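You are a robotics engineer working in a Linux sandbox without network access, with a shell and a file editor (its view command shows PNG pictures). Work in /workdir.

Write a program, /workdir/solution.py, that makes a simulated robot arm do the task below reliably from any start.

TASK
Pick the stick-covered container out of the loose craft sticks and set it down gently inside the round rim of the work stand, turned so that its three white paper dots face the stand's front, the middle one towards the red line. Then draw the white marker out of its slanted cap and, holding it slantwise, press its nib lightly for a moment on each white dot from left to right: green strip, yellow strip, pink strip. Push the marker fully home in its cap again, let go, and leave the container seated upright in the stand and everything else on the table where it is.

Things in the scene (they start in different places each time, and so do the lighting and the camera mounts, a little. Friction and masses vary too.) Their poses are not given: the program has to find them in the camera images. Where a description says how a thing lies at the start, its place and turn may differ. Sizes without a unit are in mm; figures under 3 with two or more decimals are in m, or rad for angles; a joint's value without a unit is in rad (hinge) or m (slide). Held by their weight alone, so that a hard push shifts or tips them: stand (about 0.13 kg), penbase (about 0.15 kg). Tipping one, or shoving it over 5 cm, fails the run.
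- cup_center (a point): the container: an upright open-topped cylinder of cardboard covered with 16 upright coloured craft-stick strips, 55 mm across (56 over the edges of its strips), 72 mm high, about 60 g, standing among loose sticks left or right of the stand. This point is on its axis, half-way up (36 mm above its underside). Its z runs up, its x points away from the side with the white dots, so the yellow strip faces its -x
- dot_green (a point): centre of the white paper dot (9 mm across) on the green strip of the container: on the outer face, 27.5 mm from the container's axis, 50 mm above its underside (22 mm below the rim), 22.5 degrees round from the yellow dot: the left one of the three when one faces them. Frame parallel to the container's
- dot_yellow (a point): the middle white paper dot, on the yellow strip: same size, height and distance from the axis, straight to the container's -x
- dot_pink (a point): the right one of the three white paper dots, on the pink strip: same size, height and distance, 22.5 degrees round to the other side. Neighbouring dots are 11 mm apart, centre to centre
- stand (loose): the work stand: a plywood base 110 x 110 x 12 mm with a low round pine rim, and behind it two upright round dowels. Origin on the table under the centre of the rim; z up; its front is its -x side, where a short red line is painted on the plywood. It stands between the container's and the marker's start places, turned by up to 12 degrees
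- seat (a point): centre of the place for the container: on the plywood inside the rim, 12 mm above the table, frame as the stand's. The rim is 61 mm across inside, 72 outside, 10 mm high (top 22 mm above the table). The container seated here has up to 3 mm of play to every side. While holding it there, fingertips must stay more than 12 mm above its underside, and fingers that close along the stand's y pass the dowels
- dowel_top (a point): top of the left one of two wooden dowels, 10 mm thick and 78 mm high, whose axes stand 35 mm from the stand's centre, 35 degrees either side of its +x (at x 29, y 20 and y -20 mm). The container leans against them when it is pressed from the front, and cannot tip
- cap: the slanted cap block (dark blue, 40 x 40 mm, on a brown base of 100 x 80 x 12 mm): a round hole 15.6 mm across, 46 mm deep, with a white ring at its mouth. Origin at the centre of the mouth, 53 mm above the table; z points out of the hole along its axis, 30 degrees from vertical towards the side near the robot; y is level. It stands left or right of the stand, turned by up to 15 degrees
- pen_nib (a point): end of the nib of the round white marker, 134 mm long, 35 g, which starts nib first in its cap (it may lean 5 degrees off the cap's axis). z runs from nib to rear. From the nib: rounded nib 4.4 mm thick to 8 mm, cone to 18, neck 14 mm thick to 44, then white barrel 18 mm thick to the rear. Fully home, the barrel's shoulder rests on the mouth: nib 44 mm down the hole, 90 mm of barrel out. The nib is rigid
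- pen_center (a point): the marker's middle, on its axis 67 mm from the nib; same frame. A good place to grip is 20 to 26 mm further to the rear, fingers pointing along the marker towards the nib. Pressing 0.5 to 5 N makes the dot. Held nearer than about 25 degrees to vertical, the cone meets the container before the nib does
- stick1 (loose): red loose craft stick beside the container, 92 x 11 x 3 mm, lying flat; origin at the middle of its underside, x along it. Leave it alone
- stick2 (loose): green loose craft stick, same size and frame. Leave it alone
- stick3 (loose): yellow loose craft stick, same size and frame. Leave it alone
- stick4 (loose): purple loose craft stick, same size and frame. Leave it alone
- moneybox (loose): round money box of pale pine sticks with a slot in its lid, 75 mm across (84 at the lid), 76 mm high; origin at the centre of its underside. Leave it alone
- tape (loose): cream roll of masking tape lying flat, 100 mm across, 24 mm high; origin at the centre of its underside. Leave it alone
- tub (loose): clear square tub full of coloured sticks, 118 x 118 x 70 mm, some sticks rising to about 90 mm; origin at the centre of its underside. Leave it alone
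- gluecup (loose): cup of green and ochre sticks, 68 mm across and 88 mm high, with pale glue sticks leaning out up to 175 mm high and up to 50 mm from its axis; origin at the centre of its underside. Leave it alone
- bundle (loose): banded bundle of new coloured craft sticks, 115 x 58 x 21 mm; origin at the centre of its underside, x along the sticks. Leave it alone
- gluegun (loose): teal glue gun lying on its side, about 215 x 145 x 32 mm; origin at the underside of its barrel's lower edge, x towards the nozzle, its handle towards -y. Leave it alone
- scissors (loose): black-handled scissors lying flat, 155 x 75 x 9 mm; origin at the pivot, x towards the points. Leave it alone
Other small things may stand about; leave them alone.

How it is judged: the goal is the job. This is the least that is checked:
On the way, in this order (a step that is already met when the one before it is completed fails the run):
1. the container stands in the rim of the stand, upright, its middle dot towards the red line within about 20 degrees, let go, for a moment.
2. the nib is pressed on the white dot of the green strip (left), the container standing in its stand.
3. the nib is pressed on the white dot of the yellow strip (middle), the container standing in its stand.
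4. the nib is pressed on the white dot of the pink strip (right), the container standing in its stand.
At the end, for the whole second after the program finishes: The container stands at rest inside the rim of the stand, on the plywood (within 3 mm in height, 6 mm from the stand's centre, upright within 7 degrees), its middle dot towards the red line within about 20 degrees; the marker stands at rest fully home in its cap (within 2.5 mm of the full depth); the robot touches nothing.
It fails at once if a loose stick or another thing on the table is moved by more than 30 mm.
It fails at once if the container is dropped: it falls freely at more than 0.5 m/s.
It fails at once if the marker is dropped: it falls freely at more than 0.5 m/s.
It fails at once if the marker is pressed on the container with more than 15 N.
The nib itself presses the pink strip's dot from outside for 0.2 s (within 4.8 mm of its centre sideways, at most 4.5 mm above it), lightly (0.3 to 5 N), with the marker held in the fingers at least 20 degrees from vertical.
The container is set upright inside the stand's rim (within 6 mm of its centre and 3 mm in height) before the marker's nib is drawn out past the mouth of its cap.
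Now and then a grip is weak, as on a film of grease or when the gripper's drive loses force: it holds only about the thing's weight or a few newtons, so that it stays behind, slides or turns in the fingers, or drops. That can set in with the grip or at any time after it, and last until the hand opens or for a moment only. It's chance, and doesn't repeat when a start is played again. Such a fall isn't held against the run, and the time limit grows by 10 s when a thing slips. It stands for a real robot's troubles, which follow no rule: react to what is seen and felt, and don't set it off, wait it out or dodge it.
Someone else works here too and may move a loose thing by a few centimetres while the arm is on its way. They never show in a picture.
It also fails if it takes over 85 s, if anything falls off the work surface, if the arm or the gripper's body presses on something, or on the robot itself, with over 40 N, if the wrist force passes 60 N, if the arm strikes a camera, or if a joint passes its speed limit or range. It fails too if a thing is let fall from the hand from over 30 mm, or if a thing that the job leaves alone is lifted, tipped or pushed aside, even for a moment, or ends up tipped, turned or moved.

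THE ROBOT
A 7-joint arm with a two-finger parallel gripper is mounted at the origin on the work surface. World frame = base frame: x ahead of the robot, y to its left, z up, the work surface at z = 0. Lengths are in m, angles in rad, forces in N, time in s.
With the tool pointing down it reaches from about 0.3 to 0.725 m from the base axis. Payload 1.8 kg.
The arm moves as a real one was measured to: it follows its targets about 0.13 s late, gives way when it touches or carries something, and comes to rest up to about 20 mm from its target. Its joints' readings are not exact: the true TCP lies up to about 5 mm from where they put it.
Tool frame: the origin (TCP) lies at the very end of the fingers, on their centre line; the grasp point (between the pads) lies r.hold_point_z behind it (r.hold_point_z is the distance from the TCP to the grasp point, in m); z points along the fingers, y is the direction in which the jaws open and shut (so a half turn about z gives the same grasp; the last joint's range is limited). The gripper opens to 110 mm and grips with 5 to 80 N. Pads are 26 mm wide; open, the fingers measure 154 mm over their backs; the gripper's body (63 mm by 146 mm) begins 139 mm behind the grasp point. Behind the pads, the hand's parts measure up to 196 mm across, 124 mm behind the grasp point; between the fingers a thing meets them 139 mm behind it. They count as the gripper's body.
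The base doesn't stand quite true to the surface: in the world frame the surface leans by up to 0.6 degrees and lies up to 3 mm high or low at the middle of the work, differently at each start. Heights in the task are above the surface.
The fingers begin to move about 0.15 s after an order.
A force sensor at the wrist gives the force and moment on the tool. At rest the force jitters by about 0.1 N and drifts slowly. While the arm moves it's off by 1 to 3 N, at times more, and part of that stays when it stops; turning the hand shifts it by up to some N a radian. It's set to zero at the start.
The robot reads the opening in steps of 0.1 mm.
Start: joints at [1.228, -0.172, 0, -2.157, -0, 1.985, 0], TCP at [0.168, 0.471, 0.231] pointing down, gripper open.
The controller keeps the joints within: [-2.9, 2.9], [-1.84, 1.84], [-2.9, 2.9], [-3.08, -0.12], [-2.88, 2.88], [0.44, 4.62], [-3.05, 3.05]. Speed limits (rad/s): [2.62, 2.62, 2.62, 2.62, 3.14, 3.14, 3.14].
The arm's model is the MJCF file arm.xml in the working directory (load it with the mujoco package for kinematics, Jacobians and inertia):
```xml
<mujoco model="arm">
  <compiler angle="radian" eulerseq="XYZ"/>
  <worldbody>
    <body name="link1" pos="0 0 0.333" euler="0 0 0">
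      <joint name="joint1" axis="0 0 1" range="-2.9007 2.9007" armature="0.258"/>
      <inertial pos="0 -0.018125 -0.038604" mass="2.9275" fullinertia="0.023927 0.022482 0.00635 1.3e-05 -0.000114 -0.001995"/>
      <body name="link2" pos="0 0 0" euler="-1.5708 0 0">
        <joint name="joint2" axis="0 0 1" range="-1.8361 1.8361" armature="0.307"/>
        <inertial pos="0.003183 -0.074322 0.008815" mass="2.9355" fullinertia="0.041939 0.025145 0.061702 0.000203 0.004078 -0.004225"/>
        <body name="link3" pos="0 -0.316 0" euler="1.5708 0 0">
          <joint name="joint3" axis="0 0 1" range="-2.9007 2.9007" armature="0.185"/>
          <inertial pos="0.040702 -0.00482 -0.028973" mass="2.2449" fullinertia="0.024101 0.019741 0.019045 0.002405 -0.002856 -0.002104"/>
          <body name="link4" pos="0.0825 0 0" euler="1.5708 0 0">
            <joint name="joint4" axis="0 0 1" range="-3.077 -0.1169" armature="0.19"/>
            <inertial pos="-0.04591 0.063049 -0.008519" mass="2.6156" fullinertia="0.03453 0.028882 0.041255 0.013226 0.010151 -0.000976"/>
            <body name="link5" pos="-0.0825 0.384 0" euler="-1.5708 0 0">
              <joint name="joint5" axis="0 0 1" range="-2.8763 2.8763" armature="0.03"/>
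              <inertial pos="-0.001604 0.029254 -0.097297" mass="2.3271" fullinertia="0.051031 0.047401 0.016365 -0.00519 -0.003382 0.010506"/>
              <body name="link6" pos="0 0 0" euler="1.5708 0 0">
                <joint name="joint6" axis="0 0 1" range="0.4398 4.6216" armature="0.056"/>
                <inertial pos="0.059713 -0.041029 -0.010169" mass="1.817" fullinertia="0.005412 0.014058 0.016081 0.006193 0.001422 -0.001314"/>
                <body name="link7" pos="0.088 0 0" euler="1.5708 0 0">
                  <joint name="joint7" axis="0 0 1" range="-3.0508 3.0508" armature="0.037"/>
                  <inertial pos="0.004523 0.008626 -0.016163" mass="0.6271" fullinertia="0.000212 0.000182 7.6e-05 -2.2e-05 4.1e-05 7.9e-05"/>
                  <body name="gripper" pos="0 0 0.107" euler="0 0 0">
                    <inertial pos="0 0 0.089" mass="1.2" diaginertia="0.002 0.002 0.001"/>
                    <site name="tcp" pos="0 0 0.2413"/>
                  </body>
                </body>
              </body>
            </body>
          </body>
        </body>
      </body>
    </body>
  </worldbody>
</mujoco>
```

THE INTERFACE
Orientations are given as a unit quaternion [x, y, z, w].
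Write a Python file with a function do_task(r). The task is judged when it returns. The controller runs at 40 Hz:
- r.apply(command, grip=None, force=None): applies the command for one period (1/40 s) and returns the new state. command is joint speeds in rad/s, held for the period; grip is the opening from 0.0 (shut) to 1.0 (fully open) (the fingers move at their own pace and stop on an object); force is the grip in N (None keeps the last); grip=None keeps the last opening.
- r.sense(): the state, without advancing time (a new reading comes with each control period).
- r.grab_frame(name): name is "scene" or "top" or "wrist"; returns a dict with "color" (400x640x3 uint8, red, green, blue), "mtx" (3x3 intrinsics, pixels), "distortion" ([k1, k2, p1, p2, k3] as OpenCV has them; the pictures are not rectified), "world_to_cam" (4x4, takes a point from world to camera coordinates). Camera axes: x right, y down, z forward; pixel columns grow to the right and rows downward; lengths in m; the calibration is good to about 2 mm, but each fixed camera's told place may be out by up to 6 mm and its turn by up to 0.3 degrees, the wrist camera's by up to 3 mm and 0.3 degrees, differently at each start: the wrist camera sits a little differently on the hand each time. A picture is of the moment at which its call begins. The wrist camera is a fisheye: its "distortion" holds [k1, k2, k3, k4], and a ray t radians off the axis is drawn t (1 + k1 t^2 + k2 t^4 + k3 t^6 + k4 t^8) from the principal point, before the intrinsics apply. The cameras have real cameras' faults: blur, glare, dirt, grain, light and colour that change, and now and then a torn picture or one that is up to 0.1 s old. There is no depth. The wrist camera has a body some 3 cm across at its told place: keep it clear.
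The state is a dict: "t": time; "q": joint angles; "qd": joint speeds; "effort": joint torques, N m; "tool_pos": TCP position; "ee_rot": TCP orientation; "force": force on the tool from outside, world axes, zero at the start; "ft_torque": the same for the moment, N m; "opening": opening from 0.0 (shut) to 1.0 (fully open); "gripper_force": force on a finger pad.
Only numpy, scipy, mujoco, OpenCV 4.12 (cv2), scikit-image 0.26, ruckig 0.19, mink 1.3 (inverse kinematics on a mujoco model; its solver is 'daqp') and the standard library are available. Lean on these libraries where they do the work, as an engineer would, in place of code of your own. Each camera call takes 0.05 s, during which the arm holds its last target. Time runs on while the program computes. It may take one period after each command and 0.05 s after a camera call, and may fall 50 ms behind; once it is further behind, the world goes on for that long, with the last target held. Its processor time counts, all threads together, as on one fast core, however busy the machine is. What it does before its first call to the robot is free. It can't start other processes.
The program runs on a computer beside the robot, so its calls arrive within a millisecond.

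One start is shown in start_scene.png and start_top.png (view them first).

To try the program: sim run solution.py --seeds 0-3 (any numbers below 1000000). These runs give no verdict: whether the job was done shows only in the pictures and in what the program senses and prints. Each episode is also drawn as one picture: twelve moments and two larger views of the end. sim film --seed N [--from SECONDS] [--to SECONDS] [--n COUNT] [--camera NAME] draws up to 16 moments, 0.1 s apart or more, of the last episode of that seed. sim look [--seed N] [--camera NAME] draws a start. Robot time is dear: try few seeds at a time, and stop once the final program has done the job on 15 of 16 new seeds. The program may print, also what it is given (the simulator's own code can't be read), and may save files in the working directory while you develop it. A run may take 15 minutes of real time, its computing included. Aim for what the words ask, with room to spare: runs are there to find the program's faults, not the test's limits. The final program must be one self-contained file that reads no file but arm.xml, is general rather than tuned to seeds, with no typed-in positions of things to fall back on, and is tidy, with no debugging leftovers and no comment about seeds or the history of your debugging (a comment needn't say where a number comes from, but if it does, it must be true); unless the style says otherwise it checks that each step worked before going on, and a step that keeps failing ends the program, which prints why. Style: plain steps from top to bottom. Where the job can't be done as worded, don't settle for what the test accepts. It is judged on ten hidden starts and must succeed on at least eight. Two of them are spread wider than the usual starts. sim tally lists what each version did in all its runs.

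View /workdir/start_scene.png

View /workdir/start_top.png

```bash
cd /workdir; ls -la; cat arm.xml | head -5; sim --help; sim run --help; sim look --help; sim film --help; nproc
```

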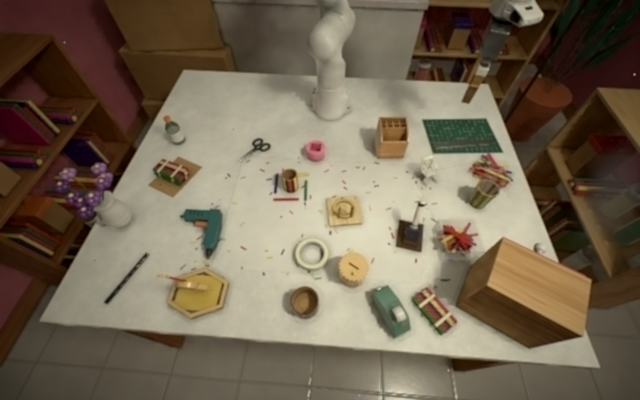

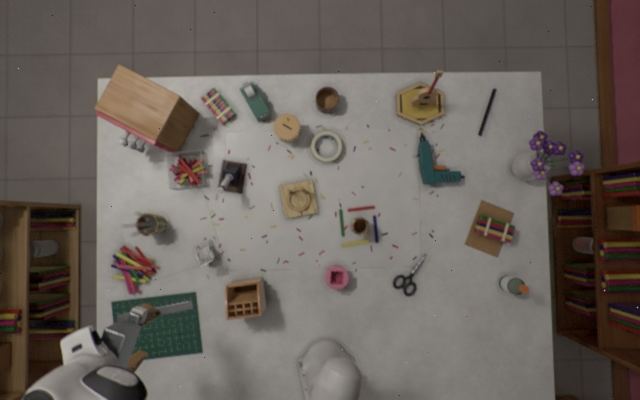

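```text
total 608
drwxr-xr-x  3 agent agent   4096 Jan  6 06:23 .
drwxr-xr-x 23 root  root    4096 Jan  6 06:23 ..
-rw-r--r--  1 agent agent   2514 Jan  1  1970 arm.xml
drwxr-xr-x  2 agent agent   4096 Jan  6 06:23 pics
-rw-r--r--  1 agent agent 301744 Jan  1  1970 start_scene.png
-rw-r--r--  1 agent agent 302526 Jan  1  1970 start_top.png
<mujoco model="arm">
  <compiler angle="radian" eulerseq="XYZ"/>
  <worldbody>
    <body name="link1" pos="0 0 0.333" euler="0 0 0">
      <joint name="joint1" axis="0 0 1" range="-2.9007 2.9007" armature="0.258"/>
usage: sim [-h] {run,look,film,tally} ...

positional arguments:
  {run,look,film,tally}

options:
  -h, --help            show this help message and exit
usage: sim run [-h] [--seeds SEEDS] [--film] program

positional arguments:
  program

options:
  -h, --help     show this help message and exit
  --seeds SEEDS
  --film
usage: sim look [-h] [--seed SEED] [--camera CAMERA]

options:
  -h, --help       show this help message and exit
  --seed SEED
  --camera CAMERA
usage: sim film [-h] [--seed SEED] [--from START] [--to STOP] [--n N]
                [--camera CAMERA]

options:
  -h, --help       show this help message and exit
  --seed SEED
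  --from START
  --to STOP
  --n N
  --camera CAMERA
4
```

```bash
cd /workdir; ls pics; for s in 1 2 3; do sim look --seed $s --camera top; done; sim look --seed 1 --camera wrist; sim look --seed 1;  ls -la pics; python -c "import matplotlib; print(matplotlib.__version__)"; python -V; pip list 2>/dev/null
```

```text
picture: /workdir/pics/look_1.png
picture: /workdir/pics/look_2.png
picture: /workdir/pics/look_3.png
picture: /workdir/pics/look_4.png
picture: /workdir/pics/look_5.png
total 1544
drwxr-xr-x 2 agent agent   4096 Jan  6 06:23 .
drwxr-xr-x 3 agent agent   4096 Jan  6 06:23 ..
-rw-r--r-- 1 agent agent 299945 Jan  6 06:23 look_1.png
-rw-r--r-- 1 agent agent 358282 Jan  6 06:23 look_2.png
-rw-r--r-- 1 agent agent 308136 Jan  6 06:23 look_3.png
-rw-r--r-- 1 agent agent 304846 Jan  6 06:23 look_4.png
-rw-r--r-- 1 agent agent 289643 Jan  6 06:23 look_5.png
Python 3.13.15
Traceback (most recent call last):
  File "<string>", line 1, in <module>
    import matplotlib; print(matplotlib.__version__)
    ^^^^^^^^^^^^^^^^^
ModuleNotFoundError: No module named 'matplotlib'
```

View /workdir/pics/look_1.png

View /workdir/pics/look_2.png

View /workdir/pics/look_3.png

View /workdir/pics/look_4.png

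View /workdir/pics/look_5.png

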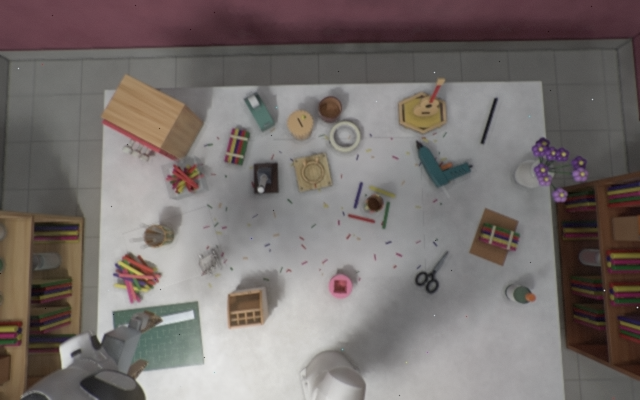

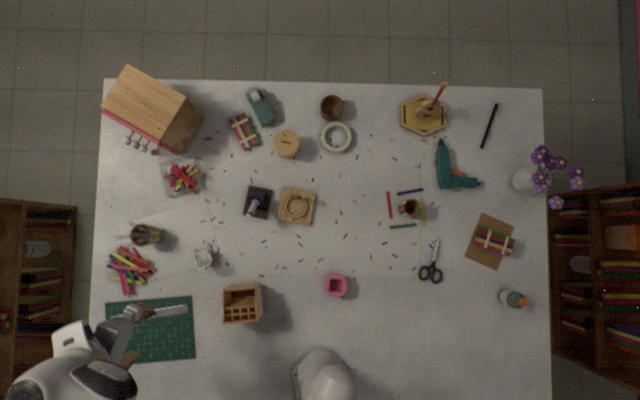

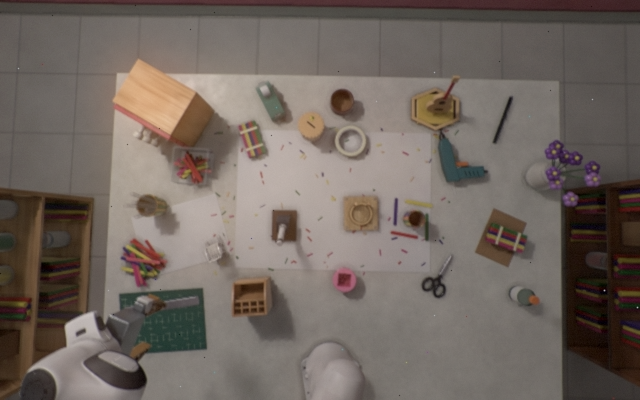

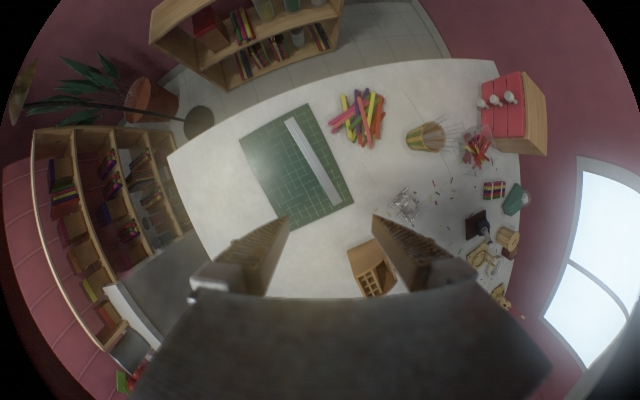

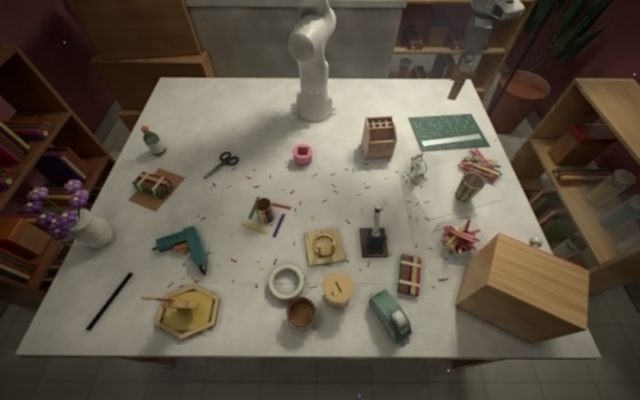

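```bash
cd /workdir; mkdir -p dev data; cat > dev/probe0.py <<'E'
import numpy as np, pickle, time
from scipy.spatial.transform import Rotation as Rot
np.set_printoptions(precision=4,suppress=True,linewidth=160)
def do_task(r):
    s=r.sense(); print(s); print(r.hold_point_z, [a for a in dir(r) if not a.startswith('_')])
    out={}
    for n in ['scene','top','wrist']:
        f=r.grab_frame(n); out[n]=f
        print(n,f.keys(),f['mtx'],f['distortion'],np.linalg.inv(f['world_to_cam']),sep='\n')
    s=r.sense()
    T=np.eye(4);T[:3,:3]=Rot.from_quat(s['ee_rot']).as_matrix();T[:3,3]=s['tool_pos']
    print(T);print(np.linalg.inv(T)@np.linalg.inv(f['world_to_cam']))
    pickle.dump(out,open('data/probe0.pkl','wb'))
E
sim run dev/probe0.py --seeds 0; for s in 4 5 6 7 8 9 10 11; do sim look --seed $s --camera top; done
python - <<'E'
import cv2,numpy as np
ims=[cv2.imread(f'/workdir/pics/look_{i}.png') for i in range(6,14)]
ims=[im[60:340,100:560] for im in ims]
cv2.imwrite('/workdir/data/m.png',np.vstack([np.hstack(ims[i:i+2]) for i in (0,2,4,6)]))
E
```

View /workdir/data/m.png

```text
seed 0: ran (1.45 s)
  peaks (forces smoothed over 0.04 s; joint_speed as a share of its limit): {'wrist_N': 0.03, 'joint_speed': 0.0}
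  printed:
    {'t': 0.0, 'q': array([ 1.228 , -0.172 ,  0.    , -2.158 , -0.    ,  1.9851,  0.0001]), 'qd': array([-0.0014, -0.0006, -0.0012,  0.    ,  0.0005,  0.0018,  0.0002]), 'effort': array([ -0.0594, -27.3195,  -0.2335,  25.2977,   0.7162,   2.706 ,  -0.0656]), 'tool_pos': array([0.1679, 0.4705, 0.2307]), 'ee_rot': array([ 0.8174,  0.5761, -0.0003,  0.0002]), 'force': array([0., 0., 0.]), 'ft_torque': array([-0.0023, -0.0015, -0.0034]), 'gripper_force': 0.0, 'opening': 0.9996742081447964}
    0.0189 ['Unreachable', 'apply', 'grab_frame', 'hold_point_z', 'sense']
    scene
    dict_keys(['color', 'mtx', 'distortion', 'world_to_cam'])
    [[291.4111   0.     320.6222]
     [  0.     291.2333 203.5889]
     [  0.       0.       1.    ]]
    [0. 0. 0. 0. 0.]
    [[-0.0647  0.8402 -0.5385  1.0359]
     [ 0.9978  0.0606 -0.0253  0.0451]
     [ 0.0114 -0.5389 -0.8423  0.8697]
     [ 0.      0.      0.      1.    ]]
    top
    dict_keys(['color', 'mtx', 'distortion', 'world_to_cam'])
    [[391.46   0.   321.97]
     [  0.   391.02 201.88]
     [  0.     0.     1.  ]]
    [-0.0517  0.0628  0.0005  0.001  -0.0213]
    [[-0.0074 -0.997   0.0775  0.4473]
     [-1.      0.0076  0.003   0.0025]
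     [-0.0036 -0.0775 -0.997   1.2607]
     [ 0.      0.      0.      1.    ]]
    wrist
    dict_keys(['color', 'mtx', 'distortion', 'world_to_cam'])
    [[179.4667   0.     320.8467]
     [  0.     179.4667 203.2   ]
     [  0.       0.       1.    ]]
    [ 0.0723 -0.0282  0.0029 -0.0004]
    [[ 0.9416 -0.3261 -0.0834  0.1815]
     [-0.3366 -0.9124 -0.2328  0.5529]
     [-0.0002  0.2473 -0.9689  0.4506]
     [ 0.      0.      0.      1.    ]]
    [[ 0.3362  0.9418 -0.0003  0.1679]
     [ 0.9418 -0.3362 -0.0008  0.4705]
     [-0.0008  0.     -1.      0.2307]
     [ 0.      0.      0.      1.    ]]
    [[-0.0005 -0.9691 -0.2465  0.082 ]
     [ 1.     -0.0004 -0.0003 -0.015 ]
     [ 0.0002 -0.2465  0.9691 -0.2199]
     [ 0.      0.      0.      1.    ]]
1 run
picture: /workdir/pics/look_6.png
picture: /workdir/pics/look_7.png
picture: /workdir/pics/look_8.png
picture: /workdir/pics/look_9.png
picture: /workdir/pics/look_10.png
picture: /workdir/pics/look_11.png
picture: /workdir/pics/look_12.png
picture: /workdir/pics/look_13.png
```

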